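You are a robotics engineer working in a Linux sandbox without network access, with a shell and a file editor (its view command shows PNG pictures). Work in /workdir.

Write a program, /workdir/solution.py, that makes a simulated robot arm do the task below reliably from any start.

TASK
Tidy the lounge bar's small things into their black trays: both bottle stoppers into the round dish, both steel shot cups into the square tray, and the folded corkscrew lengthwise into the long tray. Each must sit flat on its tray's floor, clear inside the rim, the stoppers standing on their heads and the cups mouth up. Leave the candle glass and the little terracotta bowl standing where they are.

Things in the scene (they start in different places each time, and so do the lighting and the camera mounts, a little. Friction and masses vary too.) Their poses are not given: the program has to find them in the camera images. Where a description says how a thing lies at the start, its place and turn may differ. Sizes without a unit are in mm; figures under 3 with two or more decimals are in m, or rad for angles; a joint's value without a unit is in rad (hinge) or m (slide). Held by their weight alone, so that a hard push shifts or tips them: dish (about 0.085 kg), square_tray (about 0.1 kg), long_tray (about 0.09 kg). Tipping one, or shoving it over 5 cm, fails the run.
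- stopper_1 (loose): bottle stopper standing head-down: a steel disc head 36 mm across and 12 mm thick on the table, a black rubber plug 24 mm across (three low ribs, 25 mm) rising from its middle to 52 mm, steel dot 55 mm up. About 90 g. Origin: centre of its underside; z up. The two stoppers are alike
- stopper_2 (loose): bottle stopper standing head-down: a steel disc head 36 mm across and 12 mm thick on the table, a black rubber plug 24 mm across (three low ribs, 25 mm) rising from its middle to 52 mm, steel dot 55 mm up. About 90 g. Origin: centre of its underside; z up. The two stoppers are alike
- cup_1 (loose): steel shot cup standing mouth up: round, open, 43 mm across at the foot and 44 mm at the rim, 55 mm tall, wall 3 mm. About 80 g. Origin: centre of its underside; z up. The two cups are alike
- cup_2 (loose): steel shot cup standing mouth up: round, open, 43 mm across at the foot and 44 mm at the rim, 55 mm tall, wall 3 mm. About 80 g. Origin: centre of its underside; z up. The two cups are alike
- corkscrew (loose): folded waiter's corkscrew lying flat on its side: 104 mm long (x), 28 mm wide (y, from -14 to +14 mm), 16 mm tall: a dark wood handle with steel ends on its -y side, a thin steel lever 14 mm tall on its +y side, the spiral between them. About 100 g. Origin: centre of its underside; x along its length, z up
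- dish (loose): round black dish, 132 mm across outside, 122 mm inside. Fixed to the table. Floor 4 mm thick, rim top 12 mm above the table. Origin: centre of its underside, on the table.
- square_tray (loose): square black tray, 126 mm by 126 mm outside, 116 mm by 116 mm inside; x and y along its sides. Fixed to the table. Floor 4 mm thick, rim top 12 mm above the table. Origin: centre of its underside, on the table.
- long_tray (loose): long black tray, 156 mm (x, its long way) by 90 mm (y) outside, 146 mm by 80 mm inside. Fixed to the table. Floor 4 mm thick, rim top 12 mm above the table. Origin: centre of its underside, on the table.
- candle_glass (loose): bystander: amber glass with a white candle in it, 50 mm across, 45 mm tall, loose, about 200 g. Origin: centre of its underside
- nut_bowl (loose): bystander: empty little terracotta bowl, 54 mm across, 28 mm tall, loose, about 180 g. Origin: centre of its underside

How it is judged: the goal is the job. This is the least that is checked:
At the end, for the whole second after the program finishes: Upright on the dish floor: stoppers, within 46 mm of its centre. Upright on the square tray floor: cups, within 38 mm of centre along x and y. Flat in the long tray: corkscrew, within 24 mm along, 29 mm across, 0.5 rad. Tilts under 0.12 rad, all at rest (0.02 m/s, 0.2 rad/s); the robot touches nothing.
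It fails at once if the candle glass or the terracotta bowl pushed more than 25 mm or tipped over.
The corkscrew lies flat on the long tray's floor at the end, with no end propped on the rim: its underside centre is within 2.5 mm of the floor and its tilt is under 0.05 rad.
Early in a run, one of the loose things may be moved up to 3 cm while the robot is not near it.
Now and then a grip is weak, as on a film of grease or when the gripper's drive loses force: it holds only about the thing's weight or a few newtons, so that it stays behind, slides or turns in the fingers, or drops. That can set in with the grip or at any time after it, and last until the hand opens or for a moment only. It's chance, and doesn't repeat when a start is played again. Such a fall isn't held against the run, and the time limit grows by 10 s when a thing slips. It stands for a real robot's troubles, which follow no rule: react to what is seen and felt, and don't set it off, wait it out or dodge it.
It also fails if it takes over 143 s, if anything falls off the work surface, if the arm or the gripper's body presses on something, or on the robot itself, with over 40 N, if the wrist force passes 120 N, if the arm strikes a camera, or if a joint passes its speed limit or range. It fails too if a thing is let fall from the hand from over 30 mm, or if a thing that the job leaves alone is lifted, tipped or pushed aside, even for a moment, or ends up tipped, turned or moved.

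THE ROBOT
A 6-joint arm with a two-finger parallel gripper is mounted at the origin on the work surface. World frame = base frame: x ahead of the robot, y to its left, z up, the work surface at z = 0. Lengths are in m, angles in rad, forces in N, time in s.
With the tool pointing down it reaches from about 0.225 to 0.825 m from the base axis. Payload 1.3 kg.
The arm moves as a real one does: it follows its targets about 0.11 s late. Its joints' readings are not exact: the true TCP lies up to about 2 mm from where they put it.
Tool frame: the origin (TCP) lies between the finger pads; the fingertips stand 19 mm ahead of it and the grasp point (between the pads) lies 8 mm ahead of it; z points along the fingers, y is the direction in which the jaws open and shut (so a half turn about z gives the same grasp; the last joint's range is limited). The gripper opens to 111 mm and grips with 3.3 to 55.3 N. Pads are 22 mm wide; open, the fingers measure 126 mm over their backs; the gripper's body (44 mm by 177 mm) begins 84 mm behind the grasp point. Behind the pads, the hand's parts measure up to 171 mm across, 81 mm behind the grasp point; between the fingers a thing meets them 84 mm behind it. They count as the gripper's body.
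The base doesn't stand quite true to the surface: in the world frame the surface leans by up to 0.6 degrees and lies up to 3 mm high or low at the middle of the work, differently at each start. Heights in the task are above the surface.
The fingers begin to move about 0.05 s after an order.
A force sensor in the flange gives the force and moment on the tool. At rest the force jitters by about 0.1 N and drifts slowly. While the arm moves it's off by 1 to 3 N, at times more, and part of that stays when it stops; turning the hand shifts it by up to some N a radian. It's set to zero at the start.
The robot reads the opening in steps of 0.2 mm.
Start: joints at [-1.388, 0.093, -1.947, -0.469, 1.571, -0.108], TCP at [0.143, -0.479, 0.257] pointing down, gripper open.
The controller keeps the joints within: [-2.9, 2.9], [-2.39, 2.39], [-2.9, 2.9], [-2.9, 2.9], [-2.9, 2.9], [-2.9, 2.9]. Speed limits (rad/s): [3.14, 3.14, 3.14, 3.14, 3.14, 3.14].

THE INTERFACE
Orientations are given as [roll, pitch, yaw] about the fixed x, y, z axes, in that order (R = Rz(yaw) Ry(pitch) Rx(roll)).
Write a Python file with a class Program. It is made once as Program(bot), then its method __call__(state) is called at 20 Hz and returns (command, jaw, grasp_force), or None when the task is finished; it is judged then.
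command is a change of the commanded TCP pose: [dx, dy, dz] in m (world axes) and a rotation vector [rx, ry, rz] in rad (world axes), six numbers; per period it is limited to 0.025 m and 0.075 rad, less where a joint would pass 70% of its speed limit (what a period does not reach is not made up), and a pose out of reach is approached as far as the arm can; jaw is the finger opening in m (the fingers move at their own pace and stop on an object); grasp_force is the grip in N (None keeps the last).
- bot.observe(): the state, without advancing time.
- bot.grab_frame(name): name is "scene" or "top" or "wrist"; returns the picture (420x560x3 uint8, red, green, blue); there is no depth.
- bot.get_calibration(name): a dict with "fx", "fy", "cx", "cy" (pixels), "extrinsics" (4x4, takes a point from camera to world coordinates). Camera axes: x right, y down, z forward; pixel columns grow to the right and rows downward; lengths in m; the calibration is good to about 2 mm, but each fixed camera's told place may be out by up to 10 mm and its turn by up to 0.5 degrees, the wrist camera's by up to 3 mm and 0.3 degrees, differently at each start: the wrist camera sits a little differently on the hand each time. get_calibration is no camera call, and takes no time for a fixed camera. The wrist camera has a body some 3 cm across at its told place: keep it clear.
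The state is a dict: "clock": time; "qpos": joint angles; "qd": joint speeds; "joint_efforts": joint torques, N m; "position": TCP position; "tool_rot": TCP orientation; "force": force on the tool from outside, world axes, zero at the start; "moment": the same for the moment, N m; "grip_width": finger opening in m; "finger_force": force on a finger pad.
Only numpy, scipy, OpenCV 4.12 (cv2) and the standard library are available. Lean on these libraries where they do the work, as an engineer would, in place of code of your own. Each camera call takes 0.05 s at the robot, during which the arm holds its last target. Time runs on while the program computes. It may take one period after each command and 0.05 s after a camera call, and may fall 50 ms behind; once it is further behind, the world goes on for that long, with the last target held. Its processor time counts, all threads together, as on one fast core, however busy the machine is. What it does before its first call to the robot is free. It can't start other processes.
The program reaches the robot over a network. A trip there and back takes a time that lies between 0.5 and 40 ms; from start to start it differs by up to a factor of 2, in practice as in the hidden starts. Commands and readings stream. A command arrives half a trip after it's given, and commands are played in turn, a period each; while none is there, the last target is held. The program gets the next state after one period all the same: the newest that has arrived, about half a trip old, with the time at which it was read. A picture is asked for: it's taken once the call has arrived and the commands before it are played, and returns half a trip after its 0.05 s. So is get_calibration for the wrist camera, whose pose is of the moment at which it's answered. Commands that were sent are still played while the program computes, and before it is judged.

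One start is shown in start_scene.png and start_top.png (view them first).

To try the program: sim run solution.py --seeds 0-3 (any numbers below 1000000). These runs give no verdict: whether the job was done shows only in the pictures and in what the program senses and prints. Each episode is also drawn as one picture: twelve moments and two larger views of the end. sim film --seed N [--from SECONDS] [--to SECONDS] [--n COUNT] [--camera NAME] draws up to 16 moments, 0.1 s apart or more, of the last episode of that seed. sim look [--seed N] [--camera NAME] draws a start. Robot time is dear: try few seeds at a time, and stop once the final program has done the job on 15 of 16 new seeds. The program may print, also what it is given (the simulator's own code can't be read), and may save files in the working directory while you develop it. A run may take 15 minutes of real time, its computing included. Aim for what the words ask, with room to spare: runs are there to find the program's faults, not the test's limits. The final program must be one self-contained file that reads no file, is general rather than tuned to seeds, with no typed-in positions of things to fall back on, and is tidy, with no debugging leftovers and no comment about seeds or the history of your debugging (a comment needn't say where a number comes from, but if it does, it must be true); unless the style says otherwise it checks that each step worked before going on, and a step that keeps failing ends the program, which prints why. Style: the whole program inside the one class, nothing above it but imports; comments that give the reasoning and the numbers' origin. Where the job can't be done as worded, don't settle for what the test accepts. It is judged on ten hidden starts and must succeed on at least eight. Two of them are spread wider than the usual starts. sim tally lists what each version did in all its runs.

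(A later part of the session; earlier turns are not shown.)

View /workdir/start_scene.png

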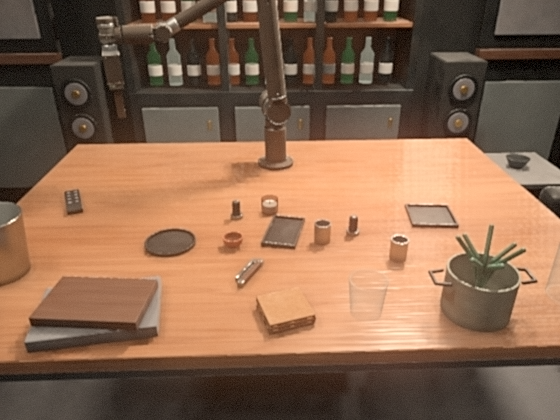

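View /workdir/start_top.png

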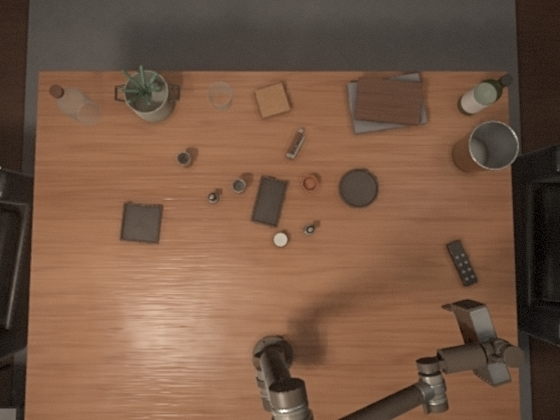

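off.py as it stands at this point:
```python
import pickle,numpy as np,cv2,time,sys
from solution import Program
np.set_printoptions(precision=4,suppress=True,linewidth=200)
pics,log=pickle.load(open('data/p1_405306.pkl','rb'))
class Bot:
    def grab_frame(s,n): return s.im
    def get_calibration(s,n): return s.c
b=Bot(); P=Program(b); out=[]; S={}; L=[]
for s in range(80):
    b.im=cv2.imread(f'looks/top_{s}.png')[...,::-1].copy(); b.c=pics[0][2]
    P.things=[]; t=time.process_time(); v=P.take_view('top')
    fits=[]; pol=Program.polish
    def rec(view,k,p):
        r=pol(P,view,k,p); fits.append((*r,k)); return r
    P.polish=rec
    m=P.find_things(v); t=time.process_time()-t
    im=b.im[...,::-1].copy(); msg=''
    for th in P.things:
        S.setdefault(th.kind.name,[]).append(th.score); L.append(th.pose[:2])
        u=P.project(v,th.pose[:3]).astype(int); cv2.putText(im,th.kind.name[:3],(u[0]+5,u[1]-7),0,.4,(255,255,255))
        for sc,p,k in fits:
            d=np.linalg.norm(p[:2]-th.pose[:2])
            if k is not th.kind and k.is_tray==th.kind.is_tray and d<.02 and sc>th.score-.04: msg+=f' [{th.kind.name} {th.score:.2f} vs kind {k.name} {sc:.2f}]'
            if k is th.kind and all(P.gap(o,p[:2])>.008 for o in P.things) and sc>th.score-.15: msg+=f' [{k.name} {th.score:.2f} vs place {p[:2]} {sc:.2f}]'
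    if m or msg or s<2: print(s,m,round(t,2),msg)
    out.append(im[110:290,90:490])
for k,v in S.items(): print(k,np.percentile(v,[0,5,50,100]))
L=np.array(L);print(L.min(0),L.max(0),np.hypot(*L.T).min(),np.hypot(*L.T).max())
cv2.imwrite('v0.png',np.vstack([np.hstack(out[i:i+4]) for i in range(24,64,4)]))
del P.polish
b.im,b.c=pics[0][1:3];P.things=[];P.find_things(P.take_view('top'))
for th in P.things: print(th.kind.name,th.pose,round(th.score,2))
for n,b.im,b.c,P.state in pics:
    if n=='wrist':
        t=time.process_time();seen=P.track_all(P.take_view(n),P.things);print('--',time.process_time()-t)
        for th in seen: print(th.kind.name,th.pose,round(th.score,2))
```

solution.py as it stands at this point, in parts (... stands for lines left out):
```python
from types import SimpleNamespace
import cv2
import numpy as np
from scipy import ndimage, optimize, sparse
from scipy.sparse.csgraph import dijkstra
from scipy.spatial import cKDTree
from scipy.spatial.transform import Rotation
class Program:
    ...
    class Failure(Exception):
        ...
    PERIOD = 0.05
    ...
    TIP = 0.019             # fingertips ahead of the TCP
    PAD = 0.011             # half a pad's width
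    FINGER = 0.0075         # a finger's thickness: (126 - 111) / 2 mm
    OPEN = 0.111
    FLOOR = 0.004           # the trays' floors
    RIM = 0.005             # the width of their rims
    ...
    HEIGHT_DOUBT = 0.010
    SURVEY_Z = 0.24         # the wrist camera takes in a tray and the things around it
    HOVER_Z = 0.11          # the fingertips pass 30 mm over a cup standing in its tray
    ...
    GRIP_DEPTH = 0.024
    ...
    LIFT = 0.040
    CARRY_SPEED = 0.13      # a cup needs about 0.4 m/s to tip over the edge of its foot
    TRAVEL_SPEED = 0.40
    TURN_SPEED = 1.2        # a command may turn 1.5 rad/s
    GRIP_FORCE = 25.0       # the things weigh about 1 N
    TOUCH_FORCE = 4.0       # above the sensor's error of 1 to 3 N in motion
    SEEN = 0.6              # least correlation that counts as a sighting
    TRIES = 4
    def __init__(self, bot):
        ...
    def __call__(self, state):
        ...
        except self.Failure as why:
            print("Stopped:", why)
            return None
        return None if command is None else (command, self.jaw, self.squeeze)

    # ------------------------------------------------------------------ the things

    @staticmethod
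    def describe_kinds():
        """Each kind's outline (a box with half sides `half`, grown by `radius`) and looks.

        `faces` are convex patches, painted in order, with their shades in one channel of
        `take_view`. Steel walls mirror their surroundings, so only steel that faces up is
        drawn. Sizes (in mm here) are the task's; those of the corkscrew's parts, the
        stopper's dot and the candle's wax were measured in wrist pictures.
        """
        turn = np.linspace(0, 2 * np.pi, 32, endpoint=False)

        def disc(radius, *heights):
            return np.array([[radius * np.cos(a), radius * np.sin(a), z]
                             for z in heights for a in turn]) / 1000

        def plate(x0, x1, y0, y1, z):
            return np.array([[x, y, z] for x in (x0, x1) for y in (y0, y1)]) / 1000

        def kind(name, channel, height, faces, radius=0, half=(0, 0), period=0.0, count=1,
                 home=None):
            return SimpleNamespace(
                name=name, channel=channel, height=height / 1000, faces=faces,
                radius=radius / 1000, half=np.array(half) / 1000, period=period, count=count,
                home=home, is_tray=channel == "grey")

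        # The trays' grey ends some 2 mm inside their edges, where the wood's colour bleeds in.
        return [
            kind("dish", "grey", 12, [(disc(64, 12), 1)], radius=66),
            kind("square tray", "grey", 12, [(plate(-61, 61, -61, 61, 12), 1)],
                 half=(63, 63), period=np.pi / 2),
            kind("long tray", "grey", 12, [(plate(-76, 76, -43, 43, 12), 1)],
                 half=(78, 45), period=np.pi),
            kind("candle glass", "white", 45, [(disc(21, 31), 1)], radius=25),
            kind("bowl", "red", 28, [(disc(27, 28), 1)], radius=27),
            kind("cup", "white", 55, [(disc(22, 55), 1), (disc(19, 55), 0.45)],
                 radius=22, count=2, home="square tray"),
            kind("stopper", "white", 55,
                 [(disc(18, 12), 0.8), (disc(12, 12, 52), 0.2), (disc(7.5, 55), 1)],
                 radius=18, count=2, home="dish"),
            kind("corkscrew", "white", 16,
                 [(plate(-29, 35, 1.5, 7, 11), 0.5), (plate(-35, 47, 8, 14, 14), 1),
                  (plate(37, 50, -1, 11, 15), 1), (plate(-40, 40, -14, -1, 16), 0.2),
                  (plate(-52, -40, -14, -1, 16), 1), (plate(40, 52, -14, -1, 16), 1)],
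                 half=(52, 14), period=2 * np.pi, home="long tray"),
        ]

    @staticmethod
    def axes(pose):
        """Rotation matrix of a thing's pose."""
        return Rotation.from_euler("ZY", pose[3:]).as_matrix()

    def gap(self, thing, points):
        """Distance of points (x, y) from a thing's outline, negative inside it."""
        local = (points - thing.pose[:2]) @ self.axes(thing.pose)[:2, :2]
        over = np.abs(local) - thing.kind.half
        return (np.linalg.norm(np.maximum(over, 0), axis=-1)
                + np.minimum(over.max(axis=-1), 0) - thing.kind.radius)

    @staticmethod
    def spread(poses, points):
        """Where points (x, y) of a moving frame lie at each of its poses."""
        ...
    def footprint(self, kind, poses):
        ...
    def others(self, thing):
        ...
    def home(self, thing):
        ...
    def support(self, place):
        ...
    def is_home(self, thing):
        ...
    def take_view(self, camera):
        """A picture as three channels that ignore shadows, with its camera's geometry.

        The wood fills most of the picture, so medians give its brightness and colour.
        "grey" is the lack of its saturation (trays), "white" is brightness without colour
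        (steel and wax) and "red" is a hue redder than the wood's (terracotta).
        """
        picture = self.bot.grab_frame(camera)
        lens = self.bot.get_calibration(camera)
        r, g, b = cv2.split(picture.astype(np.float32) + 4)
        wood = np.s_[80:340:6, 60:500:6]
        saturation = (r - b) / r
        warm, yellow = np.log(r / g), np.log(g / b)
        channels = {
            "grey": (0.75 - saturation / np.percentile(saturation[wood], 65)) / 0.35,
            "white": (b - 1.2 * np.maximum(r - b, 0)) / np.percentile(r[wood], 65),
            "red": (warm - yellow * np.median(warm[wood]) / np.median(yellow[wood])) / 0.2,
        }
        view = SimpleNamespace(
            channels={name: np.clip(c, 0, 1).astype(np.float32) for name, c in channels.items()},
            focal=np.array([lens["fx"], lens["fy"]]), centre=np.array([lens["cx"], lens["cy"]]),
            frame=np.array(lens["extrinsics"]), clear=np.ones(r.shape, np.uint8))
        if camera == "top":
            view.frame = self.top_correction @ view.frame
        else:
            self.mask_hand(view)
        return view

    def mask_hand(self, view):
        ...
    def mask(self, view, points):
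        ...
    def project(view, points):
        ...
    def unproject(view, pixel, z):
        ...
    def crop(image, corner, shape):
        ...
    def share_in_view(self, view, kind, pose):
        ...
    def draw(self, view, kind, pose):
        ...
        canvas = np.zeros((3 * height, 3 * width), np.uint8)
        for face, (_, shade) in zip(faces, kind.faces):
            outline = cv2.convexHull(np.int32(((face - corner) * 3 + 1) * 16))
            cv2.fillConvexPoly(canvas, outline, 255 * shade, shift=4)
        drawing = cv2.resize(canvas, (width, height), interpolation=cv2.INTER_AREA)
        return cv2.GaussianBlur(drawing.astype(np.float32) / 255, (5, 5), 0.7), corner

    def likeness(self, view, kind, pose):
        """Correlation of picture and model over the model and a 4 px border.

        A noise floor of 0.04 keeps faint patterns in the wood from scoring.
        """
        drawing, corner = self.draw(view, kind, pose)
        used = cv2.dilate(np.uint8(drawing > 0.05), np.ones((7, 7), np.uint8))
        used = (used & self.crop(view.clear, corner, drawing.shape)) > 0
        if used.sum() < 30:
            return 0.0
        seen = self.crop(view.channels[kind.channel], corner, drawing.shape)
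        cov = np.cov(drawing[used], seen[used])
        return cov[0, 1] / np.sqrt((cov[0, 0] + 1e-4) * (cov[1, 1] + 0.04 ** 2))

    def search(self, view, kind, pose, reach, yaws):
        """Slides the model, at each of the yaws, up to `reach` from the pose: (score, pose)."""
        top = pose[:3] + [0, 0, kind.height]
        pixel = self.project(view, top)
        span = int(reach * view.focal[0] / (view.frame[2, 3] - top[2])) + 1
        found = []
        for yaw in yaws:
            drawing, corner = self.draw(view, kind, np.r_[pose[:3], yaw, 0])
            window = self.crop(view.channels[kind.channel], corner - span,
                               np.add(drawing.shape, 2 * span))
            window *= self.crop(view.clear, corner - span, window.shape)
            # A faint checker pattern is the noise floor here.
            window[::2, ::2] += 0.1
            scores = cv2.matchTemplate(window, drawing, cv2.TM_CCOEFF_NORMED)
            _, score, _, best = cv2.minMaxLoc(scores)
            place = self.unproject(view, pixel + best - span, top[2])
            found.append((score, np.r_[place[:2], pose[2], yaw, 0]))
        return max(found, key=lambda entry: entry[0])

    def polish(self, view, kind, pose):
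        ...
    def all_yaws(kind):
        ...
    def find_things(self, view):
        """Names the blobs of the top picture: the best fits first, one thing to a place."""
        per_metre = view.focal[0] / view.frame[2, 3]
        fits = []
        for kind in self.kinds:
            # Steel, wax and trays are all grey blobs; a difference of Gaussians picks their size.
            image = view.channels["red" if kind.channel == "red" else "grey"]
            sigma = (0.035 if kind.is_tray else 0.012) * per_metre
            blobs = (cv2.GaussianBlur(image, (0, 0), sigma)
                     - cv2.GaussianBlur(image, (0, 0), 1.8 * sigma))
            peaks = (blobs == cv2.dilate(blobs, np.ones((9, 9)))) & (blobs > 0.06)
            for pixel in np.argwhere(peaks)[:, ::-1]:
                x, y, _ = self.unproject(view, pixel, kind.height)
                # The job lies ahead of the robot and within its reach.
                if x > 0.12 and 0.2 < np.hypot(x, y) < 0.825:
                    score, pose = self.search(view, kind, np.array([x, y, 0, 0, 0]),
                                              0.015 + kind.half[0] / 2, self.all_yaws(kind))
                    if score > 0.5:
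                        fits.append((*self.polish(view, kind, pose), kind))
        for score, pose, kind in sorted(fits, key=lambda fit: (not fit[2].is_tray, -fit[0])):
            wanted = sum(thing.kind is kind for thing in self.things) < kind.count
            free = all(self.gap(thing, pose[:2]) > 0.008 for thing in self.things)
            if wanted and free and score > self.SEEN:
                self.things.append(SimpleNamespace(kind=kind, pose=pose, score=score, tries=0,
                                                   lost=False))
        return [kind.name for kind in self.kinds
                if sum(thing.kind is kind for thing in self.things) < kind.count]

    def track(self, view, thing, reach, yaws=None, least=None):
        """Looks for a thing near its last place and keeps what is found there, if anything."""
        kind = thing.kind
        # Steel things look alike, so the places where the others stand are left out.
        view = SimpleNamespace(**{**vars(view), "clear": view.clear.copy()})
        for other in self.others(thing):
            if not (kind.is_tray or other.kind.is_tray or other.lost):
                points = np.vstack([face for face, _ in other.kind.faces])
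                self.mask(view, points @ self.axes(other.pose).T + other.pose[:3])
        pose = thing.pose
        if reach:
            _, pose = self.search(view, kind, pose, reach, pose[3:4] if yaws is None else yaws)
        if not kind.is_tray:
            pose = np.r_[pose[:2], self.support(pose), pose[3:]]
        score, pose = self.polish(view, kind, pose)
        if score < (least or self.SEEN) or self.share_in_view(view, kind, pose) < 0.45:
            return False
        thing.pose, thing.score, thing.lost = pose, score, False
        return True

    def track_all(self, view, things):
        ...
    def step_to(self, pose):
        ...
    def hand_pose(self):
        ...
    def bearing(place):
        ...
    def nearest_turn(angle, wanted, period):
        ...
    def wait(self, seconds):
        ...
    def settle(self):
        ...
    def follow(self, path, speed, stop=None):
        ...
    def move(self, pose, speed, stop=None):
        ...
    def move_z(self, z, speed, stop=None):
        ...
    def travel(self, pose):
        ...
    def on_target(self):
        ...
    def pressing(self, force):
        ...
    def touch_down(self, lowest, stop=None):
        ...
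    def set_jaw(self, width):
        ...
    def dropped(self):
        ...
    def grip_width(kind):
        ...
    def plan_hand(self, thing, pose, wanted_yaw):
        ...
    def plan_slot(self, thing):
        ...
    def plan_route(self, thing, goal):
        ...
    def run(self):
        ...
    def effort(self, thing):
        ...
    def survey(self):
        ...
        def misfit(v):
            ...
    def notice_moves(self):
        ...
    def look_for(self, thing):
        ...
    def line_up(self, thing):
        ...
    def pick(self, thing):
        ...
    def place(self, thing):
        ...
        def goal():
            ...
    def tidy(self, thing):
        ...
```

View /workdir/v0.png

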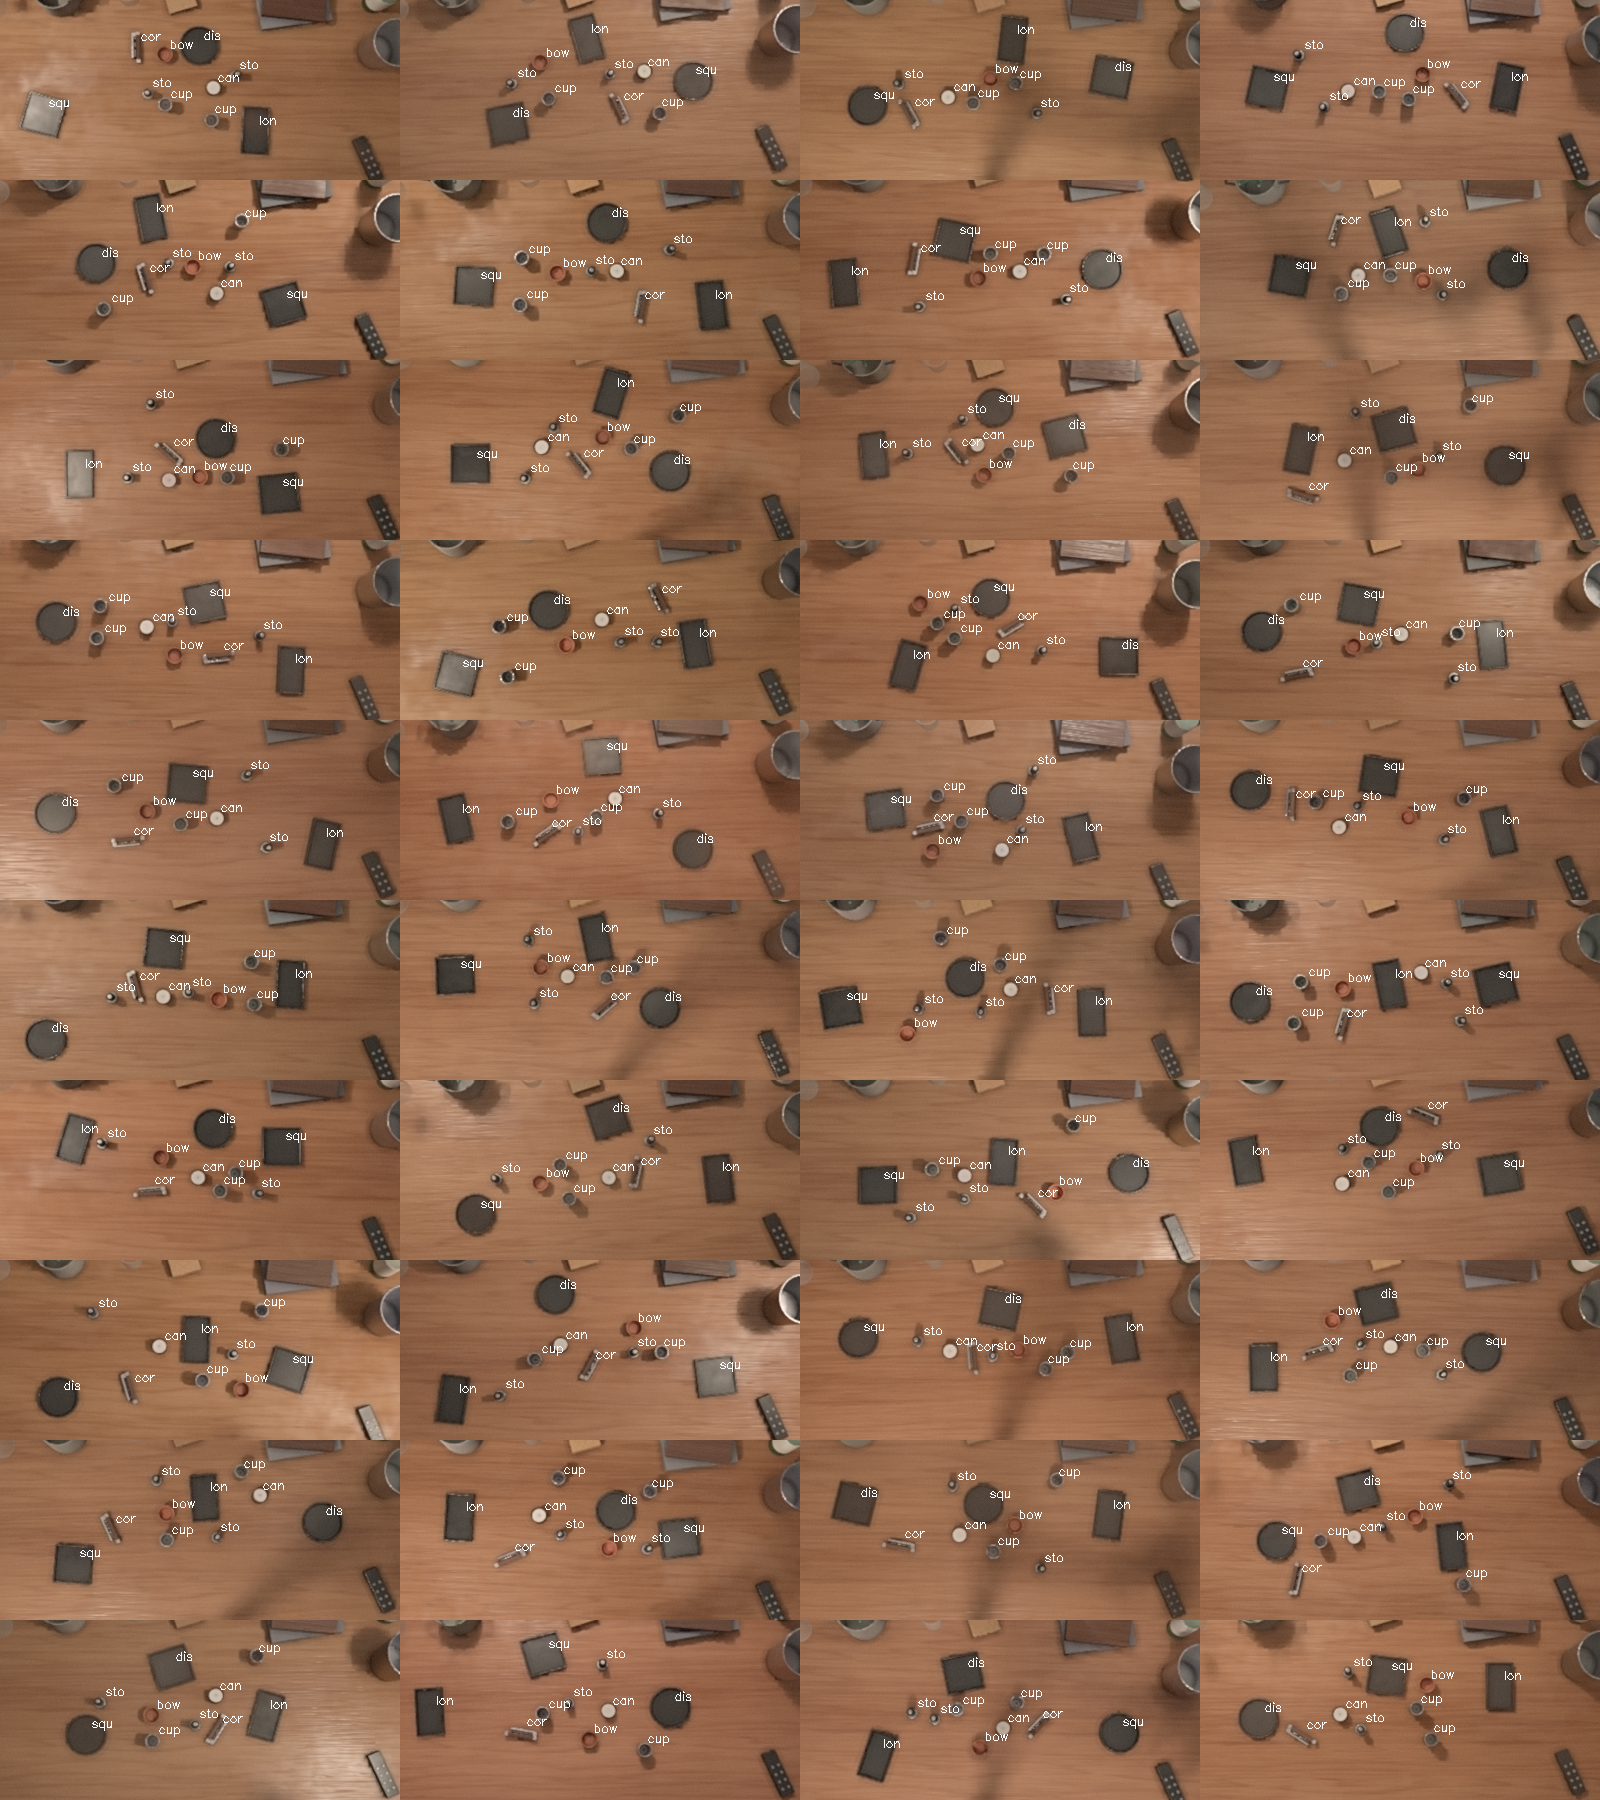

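```bash
cd /workdir; cat > ch.py <<'E'
import pickle,numpy as np,cv2,time,sys
from solution import Program
pics,log=pickle.load(open('data/p1_405306.pkl','rb'))
class Bot:
    def grab_frame(s,n): return s.im
    def get_calibration(s,n): return s.c
b=Bot(); P=Program(b); out=[]
for s in sys.argv[1:]:
    b.im=cv2.imread(f'looks/top_{s}.png')[...,::-1].copy(); b.c=pics[0][2]
    v=P.take_view('top'); c=np.uint8(np.dstack([v.channels[k] for k in('grey','white','red')])*255)
    out.append(cv2.resize(np.hstack([b.im[115:275,90:440,::-1],c[115:275,90:440]]),None,fx=2.6,fy=2.6,interpolation=cv2.INTER_CUBIC))
cv2.imwrite('v0.png',np.vstack(out))
E
python3 ch.py 74 76 71 37
```

View /workdir/v0.png

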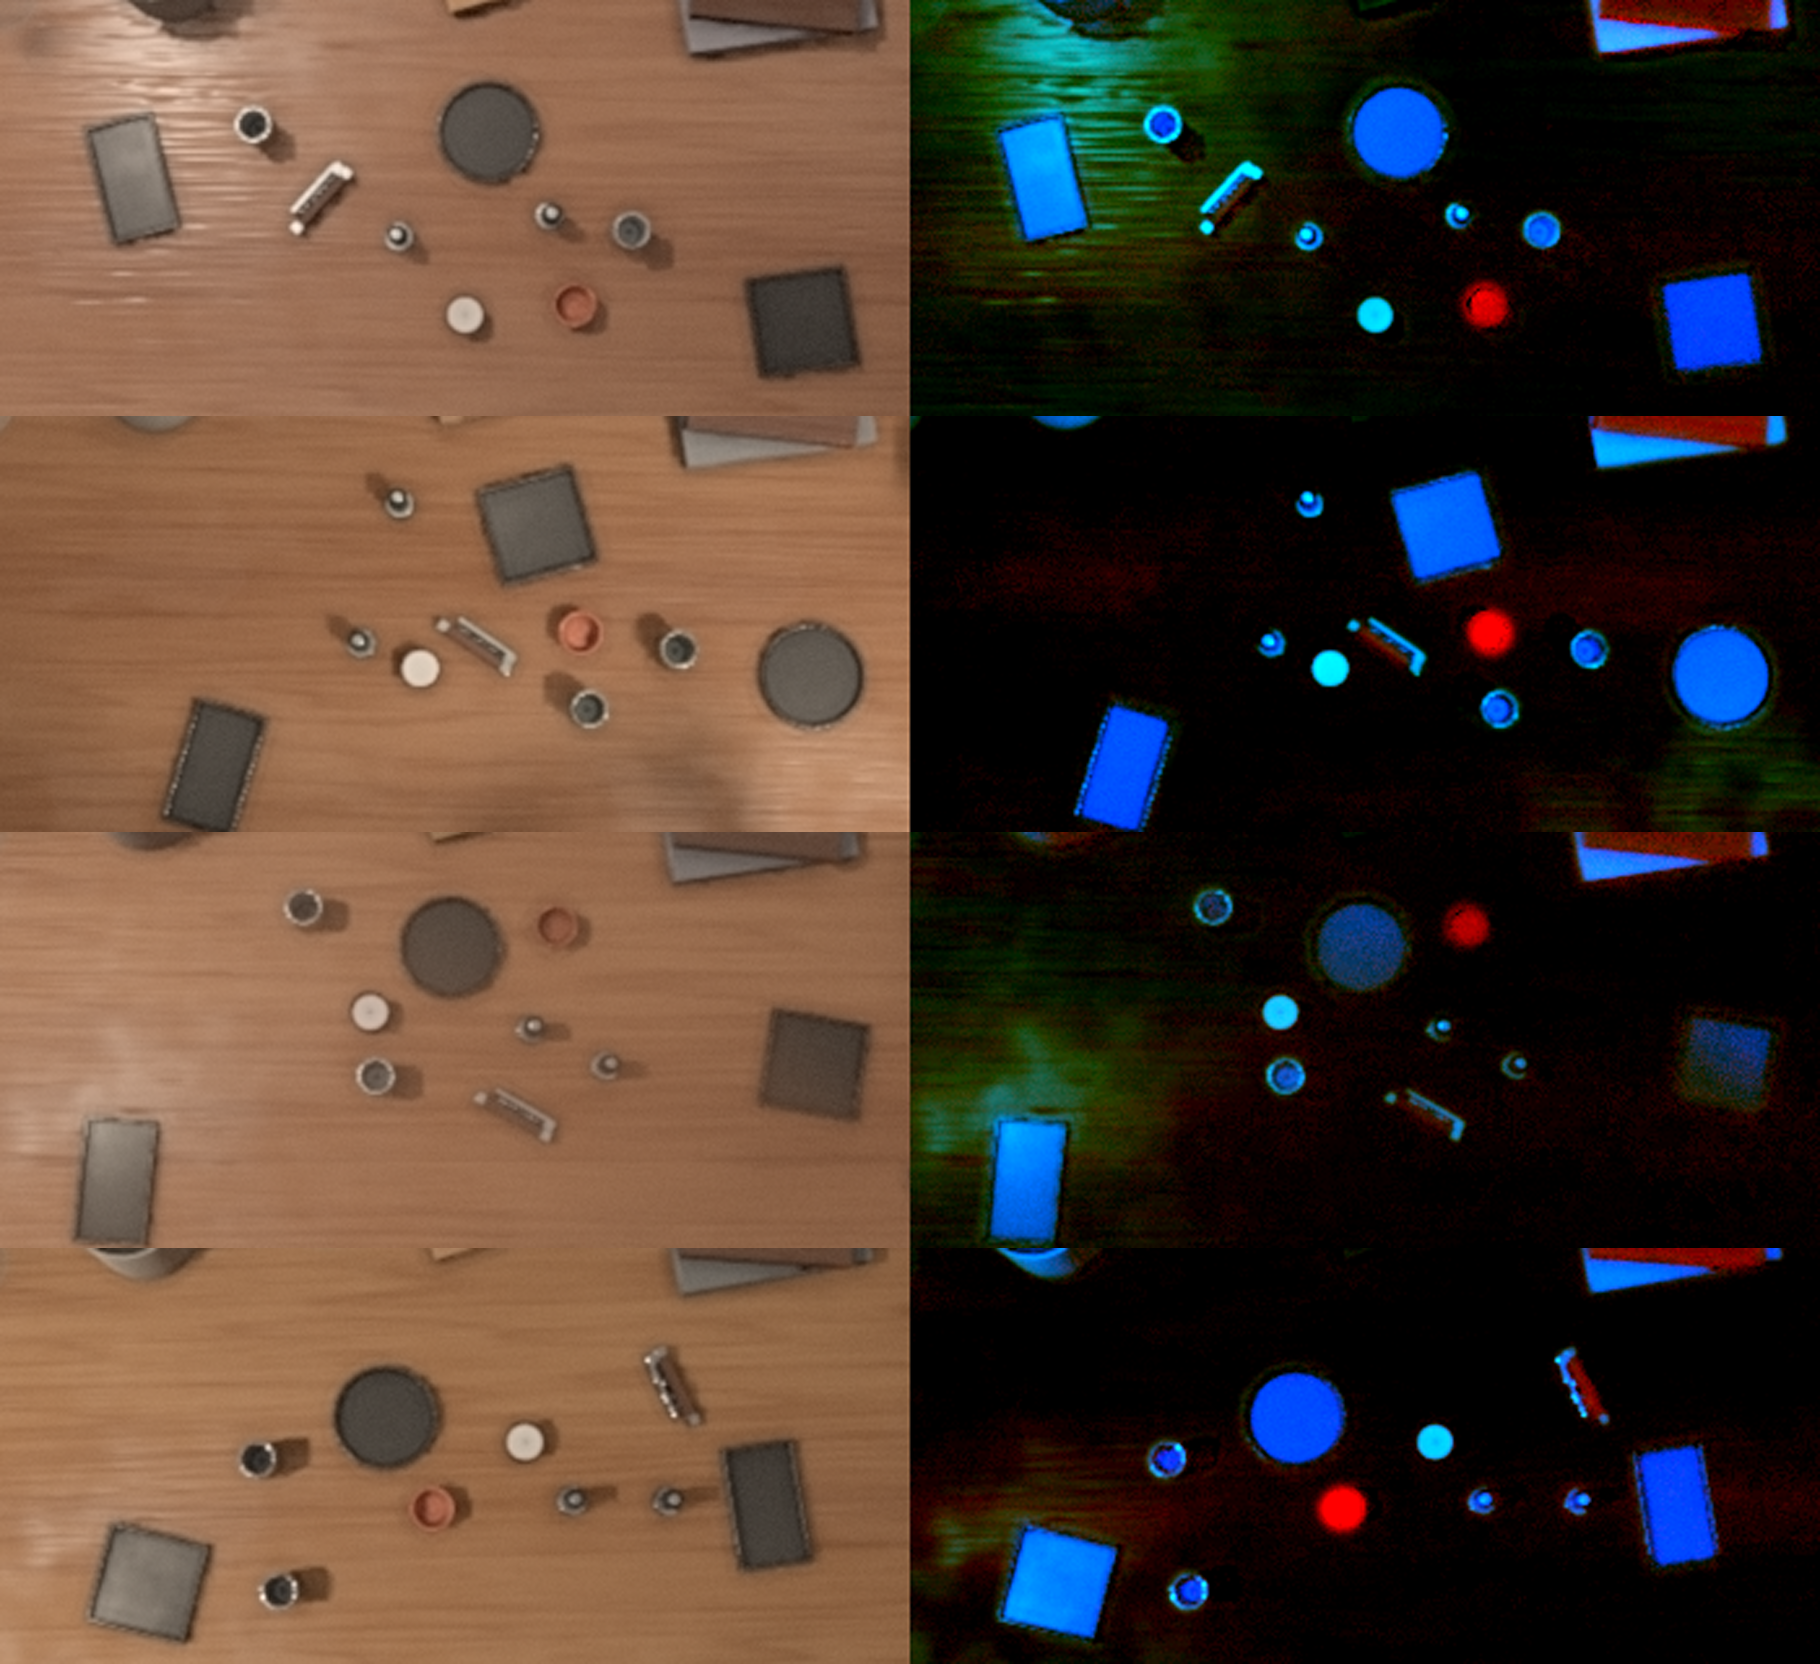

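```bash
cd /workdir; cat > ed.py <<'E'
def edit(*pairs,f='solution.py'):
    s=open(f).read()
    for a,b in zip(pairs[::2],pairs[1::2]):
        if isinstance(a,tuple):
            i=s.index(a[0]); j=s.index(a[1],i); s=s[:i]+b+s[j:]
        else:
            assert s.count(a)==1,(s.count(a),a); s=s.replace(a,b)
    open(f,'w').write(s)
E
cat > e.py <<'E'
from ed import edit
edit(('        """A picture as three channels','        view = SimpleNamespace(\n'),'''        """A picture as three channels in which the wood is near zero, with its camera's geometry.

        The wood fills most of the picture, so percentiles give its brightness and colour.
        "grey" is the lack of its orange (trays), "white" is brightness without that orange
        (steel and wax) and "red" is a hue redder than the wood's (terracotta).
        """
        picture = self.bot.grab_frame(camera)
        lens = self.bot.get_calibration(camera)
        r, g, b = cv2.split(picture.astype(np.float32))
        wood_r, wood_orange, wood_red = (np.percentile(c[80:340:6, 60:500:6], 70)
                                         for c in (r, r - b, r - g))
        orange = np.maximum(r - b, 0) / wood_orange
        channels = {
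            "grey": (0.85 - orange) / 0.6,
            "white": (b - orange * (wood_r - wood_orange)) / wood_r,
            "red": (r - g - orange * wood_red) / (0.12 * (r + 30)),
        }
''',
"""        # The trays' grey ends some 2 mm inside their edges, where the wood's colour bleeds in.
""","",
"disc(64, 12)","disc(66, 12)","plate(-61, 61, -61, 61, 12)","plate(-63, 63, -63, 63, 12)","plate(-76, 76, -43, 43, 12)","plate(-78, 78, -45, 45, 12)",
"0.45)],","0.35)],",
('    def likeness','        if used.sum()'),'''    @staticmethod
    def surround(drawing):
        """The pixels that are compared: the model and a border of 3 px."""
        return cv2.dilate(np.uint8(drawing > 0.05), np.ones((7, 7), np.uint8))

    def likeness(self, view, kind, pose):
        """Correlation of picture and model. A noise floor of 0.04 keeps the grain from scoring."""
        drawing, corner = self.draw(view, kind, pose)
        used = (self.surround(drawing) & self.crop(view.clear, corner, drawing.shape)) > 0
''',
"cv2.TM_CCOEFF_NORMED)","cv2.TM_CCOEFF_NORMED,\n                                       mask=self.surround(drawing))",
('            # Steel, wax and trays are all','        for score, pose, kind in sorted'),'''            # Steel and wax are grey as well as white, which glare on the wood is not.
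            outline = SimpleNamespace(faces=[(face, 1) for face, _ in kind.faces],
                                      channel="red" if kind.channel == "red" else "grey")
            image = np.sqrt(view.channels[kind.channel] * view.channels[outline.channel])
            # A difference of Gaussians picks the blobs of about the right size.
            sigma = (0.035 if kind.is_tray else 0.012) * per_metre
            blobs = (cv2.GaussianBlur(image, (0, 0), sigma)
                     - cv2.GaussianBlur(image, (0, 0), 1.8 * sigma))
            peaks = (blobs == cv2.dilate(blobs, np.ones((9, 9)))) & (blobs > 3 * sigma / per_metre)
            for pixel in np.argwhere(peaks)[:, ::-1]:
                x, y, _ = self.unproject(view, pixel, kind.height)
                # The job lies ahead of the robot and within its reach.
                if x < 0.12 or not 0.2 < np.hypot(x, y) < 0.825:
                    continue
                score, pose = self.search(view, kind, np.array([x, y, 0, 0, 0]),
                                          0.015 + 0.6 * kind.half[0], self.all_yaws(kind))
                if score > 0.55:
                    score, pose = self.polish(view, kind, pose)
                    # Bare wood all around tells a thing from the corner of something larger.
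                    fits.append(((score + self.likeness(view, outline, pose)) / 2, pose, kind))
''')
edit("""    fits=[]; pol=Program.polish
    def rec(view,k,p):
        r=pol(P,view,k,p); fits.append((*r,k)); return r
    P.polish=rec
""","""    fits=[]
    import solution
    def srt(x,key): fits.extend(x); return sorted(x,key=key)
    solution.sorted=srt
""","del P.polish\n","",f='off.py')
E
python3 e.py; OMP_NUM_THREADS=1 python3 off.py
```

```text
0 [] 1.87 
1 [] 1.92 
2 [] 1.69  [cup 0.90 vs kind candle glass 0.87]
4 [] 1.76  [cup 0.92 vs kind candle glass 0.90]
5 [] 2.16  [cup 0.90 vs kind candle glass 0.86] [cup 0.89 vs kind candle glass 0.89]
6 [] 1.73  [cup 0.89 vs kind candle glass 0.91]
8 [] 1.81  [cup 0.93 vs kind candle glass 0.90]
11 [] 2.02  [cup 0.93 vs kind candle glass 0.90] [cup 0.90 vs kind candle glass 0.87]
13 [] 2.1  [cup 0.93 vs kind candle glass 0.91]
17 [] 2.0  [cup 0.88 vs kind candle glass 0.85]
18 [] 2.12  [cup 0.89 vs kind candle glass 0.88]
20 [] 1.94  [cup 0.94 vs kind candle glass 0.90] [cup 0.93 vs kind candle glass 0.91]
24 [] 2.03  [cup 0.92 vs kind candle glass 0.89]
26 [] 1.84  [cup 0.91 vs kind candle glass 0.89]
35 [] 1.64  [cup 0.87 vs kind candle glass 0.88]
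42 [] 1.89  [cup 0.92 vs kind candle glass 0.90]
51 [] 1.95  [cup 0.92 vs kind candle glass 0.88]
54 [] 1.91  [cup 0.91 vs kind candle glass 0.88]
55 [] 1.97  [cup 0.90 vs kind candle glass 0.91] [cup 0.90 vs kind candle glass 0.88]
56 [] 1.82  [cup 0.93 vs kind candle glass 0.89]
58 [] 1.73  [cup 0.91 vs kind candle glass 0.89]
59 [] 1.85  [cup 0.92 vs kind candle glass 0.91]
62 [] 1.9  [cup 0.93 vs kind candle glass 0.91] [cup 0.91 vs kind candle glass 0.91]
63 [] 1.71  [cup 0.92 vs kind candle glass 0.90] [cup 0.91 vs kind candle glass 0.90]
66 [] 1.95  [cup 0.93 vs kind candle glass 0.90]
67 [] 2.05  [cup 0.93 vs kind candle glass 0.90] [cup 0.93 vs kind candle glass 0.90]
73 [] 1.81  [cup 0.90 vs kind candle glass 0.86]
75 [] 1.83  [cup 0.92 vs kind candle glass 0.89]
77 [] 2.05  [cup 0.92 vs kind candle glass 0.92]
79 [] 1.85  [cup 0.84 vs kind candle glass 0.81] [corkscrew 0.84 vs place [ 0.735  -0.3261] 0.69]
long tray [0.9507 0.9647 0.9749 0.9847]
dish [0.9503 0.9585 0.9781 0.9864]
square tray [0.9436 0.9617 0.975  0.9851]
candle glass [0.9075 0.9331 0.9553 0.9725]
cup [0.8126 0.8698 0.9156 0.9392]
stopper [0.7674 0.8333 0.8948 0.9391]
corkscrew [0.8404 0.8607 0.9112 0.9494]
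bowl [0.8507 0.9018 0.9247 0.9526]
[ 0.3221 -0.4881] [0.6955 0.4987] 0.35750546549315765 0.7216718790442251
dish [ 0.389  -0.3588  0.      0.      0.    ] 0.98
long tray [0.39   0.4439 0.     2.8663 0.    ] 0.98
square tray [ 0.5462 -0.0593  0.      0.1943  0.    ] 0.98
candle glass [0.3809 0.0553 0.     0.     0.    ] 0.96
stopper [ 0.4234 -0.1801  0.      0.      0.    ] 0.92
stopper [0.463  0.0717 0.     0.     0.    ] 0.92
bowl [ 0.427  -0.0633  0.      0.      0.    ] 0.92
cup [0.5319 0.1063 0.     0.     0.    ] 0.92
corkscrew [ 0.5488 -0.2356  0.      0.5699  0.    ] 0.9
cup [0.6408 0.2583 0.     0.     0.    ] 0.89
-- 0.04515343699998198
dish [ 0.3943 -0.3557  0.      0.      0.    ] 0.97
stopper [ 0.427 -0.178  0.     0.     0.   ] 0.89
corkscrew [ 0.5521 -0.2315  0.      0.5728  0.    ] 0.92
-- 0.0877043389999983
square tray [ 0.549  -0.0561  0.      0.2045  0.    ] 0.97
candle glass [0.3841 0.0568 0.     0.     0.    ] 0.95
stopper [ 0.4273 -0.1777  0.      0.      0.    ] 0.89
stopper [0.4537 0.0847 0.     0.     0.    ] 0.91
bowl [ 0.4308 -0.0608  0.      0.      0.    ] 0.91
cup [0.5337 0.107  0.     0.     0.    ] 0.89
corkscrew [ 0.5517 -0.2311  0.      0.5794  0.    ] 0.96
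-- 0.06490799499999866
long tray [0.3919 0.4429 0.     2.8669 0.    ] 0.97
stopper [0.4539 0.0858 0.     0.     0.    ] 0.89
bowl [ 0.431  -0.0541  0.      0.      0.    ] 0.78
cup [0.5337 0.1085 0.     0.     0.    ] 0.76
cup [0.6392 0.2602 0.     0.     0.    ] 0.85
-- 0.02874607600000445
stopper [0.4544 0.0848 0.     0.     0.    ] 0.88
cup [0.5342 0.1077 0.     0.     0.    ] 0.79
-- 0.06261863099999232
square tray [ 0.5496 -0.056   0.      0.2025  0.    ] 0.96
stopper [ 0.4282 -0.1775  0.      0.      0.    ] 0.87
-- 0.041114458999999215
stopper [ 0.4274 -0.1788  0.      0.      0.    ] 0.88
corkscrew [ 0.5518 -0.2319  0.      0.5771  0.    ] 0.95
-- 0.07510416400000963
square tray [ 0.5496 -0.0592  0.      0.2038  0.    ] 0.92
corkscrew [ 0.5519 -0.232   0.      0.5727  0.    ] 0.95
```

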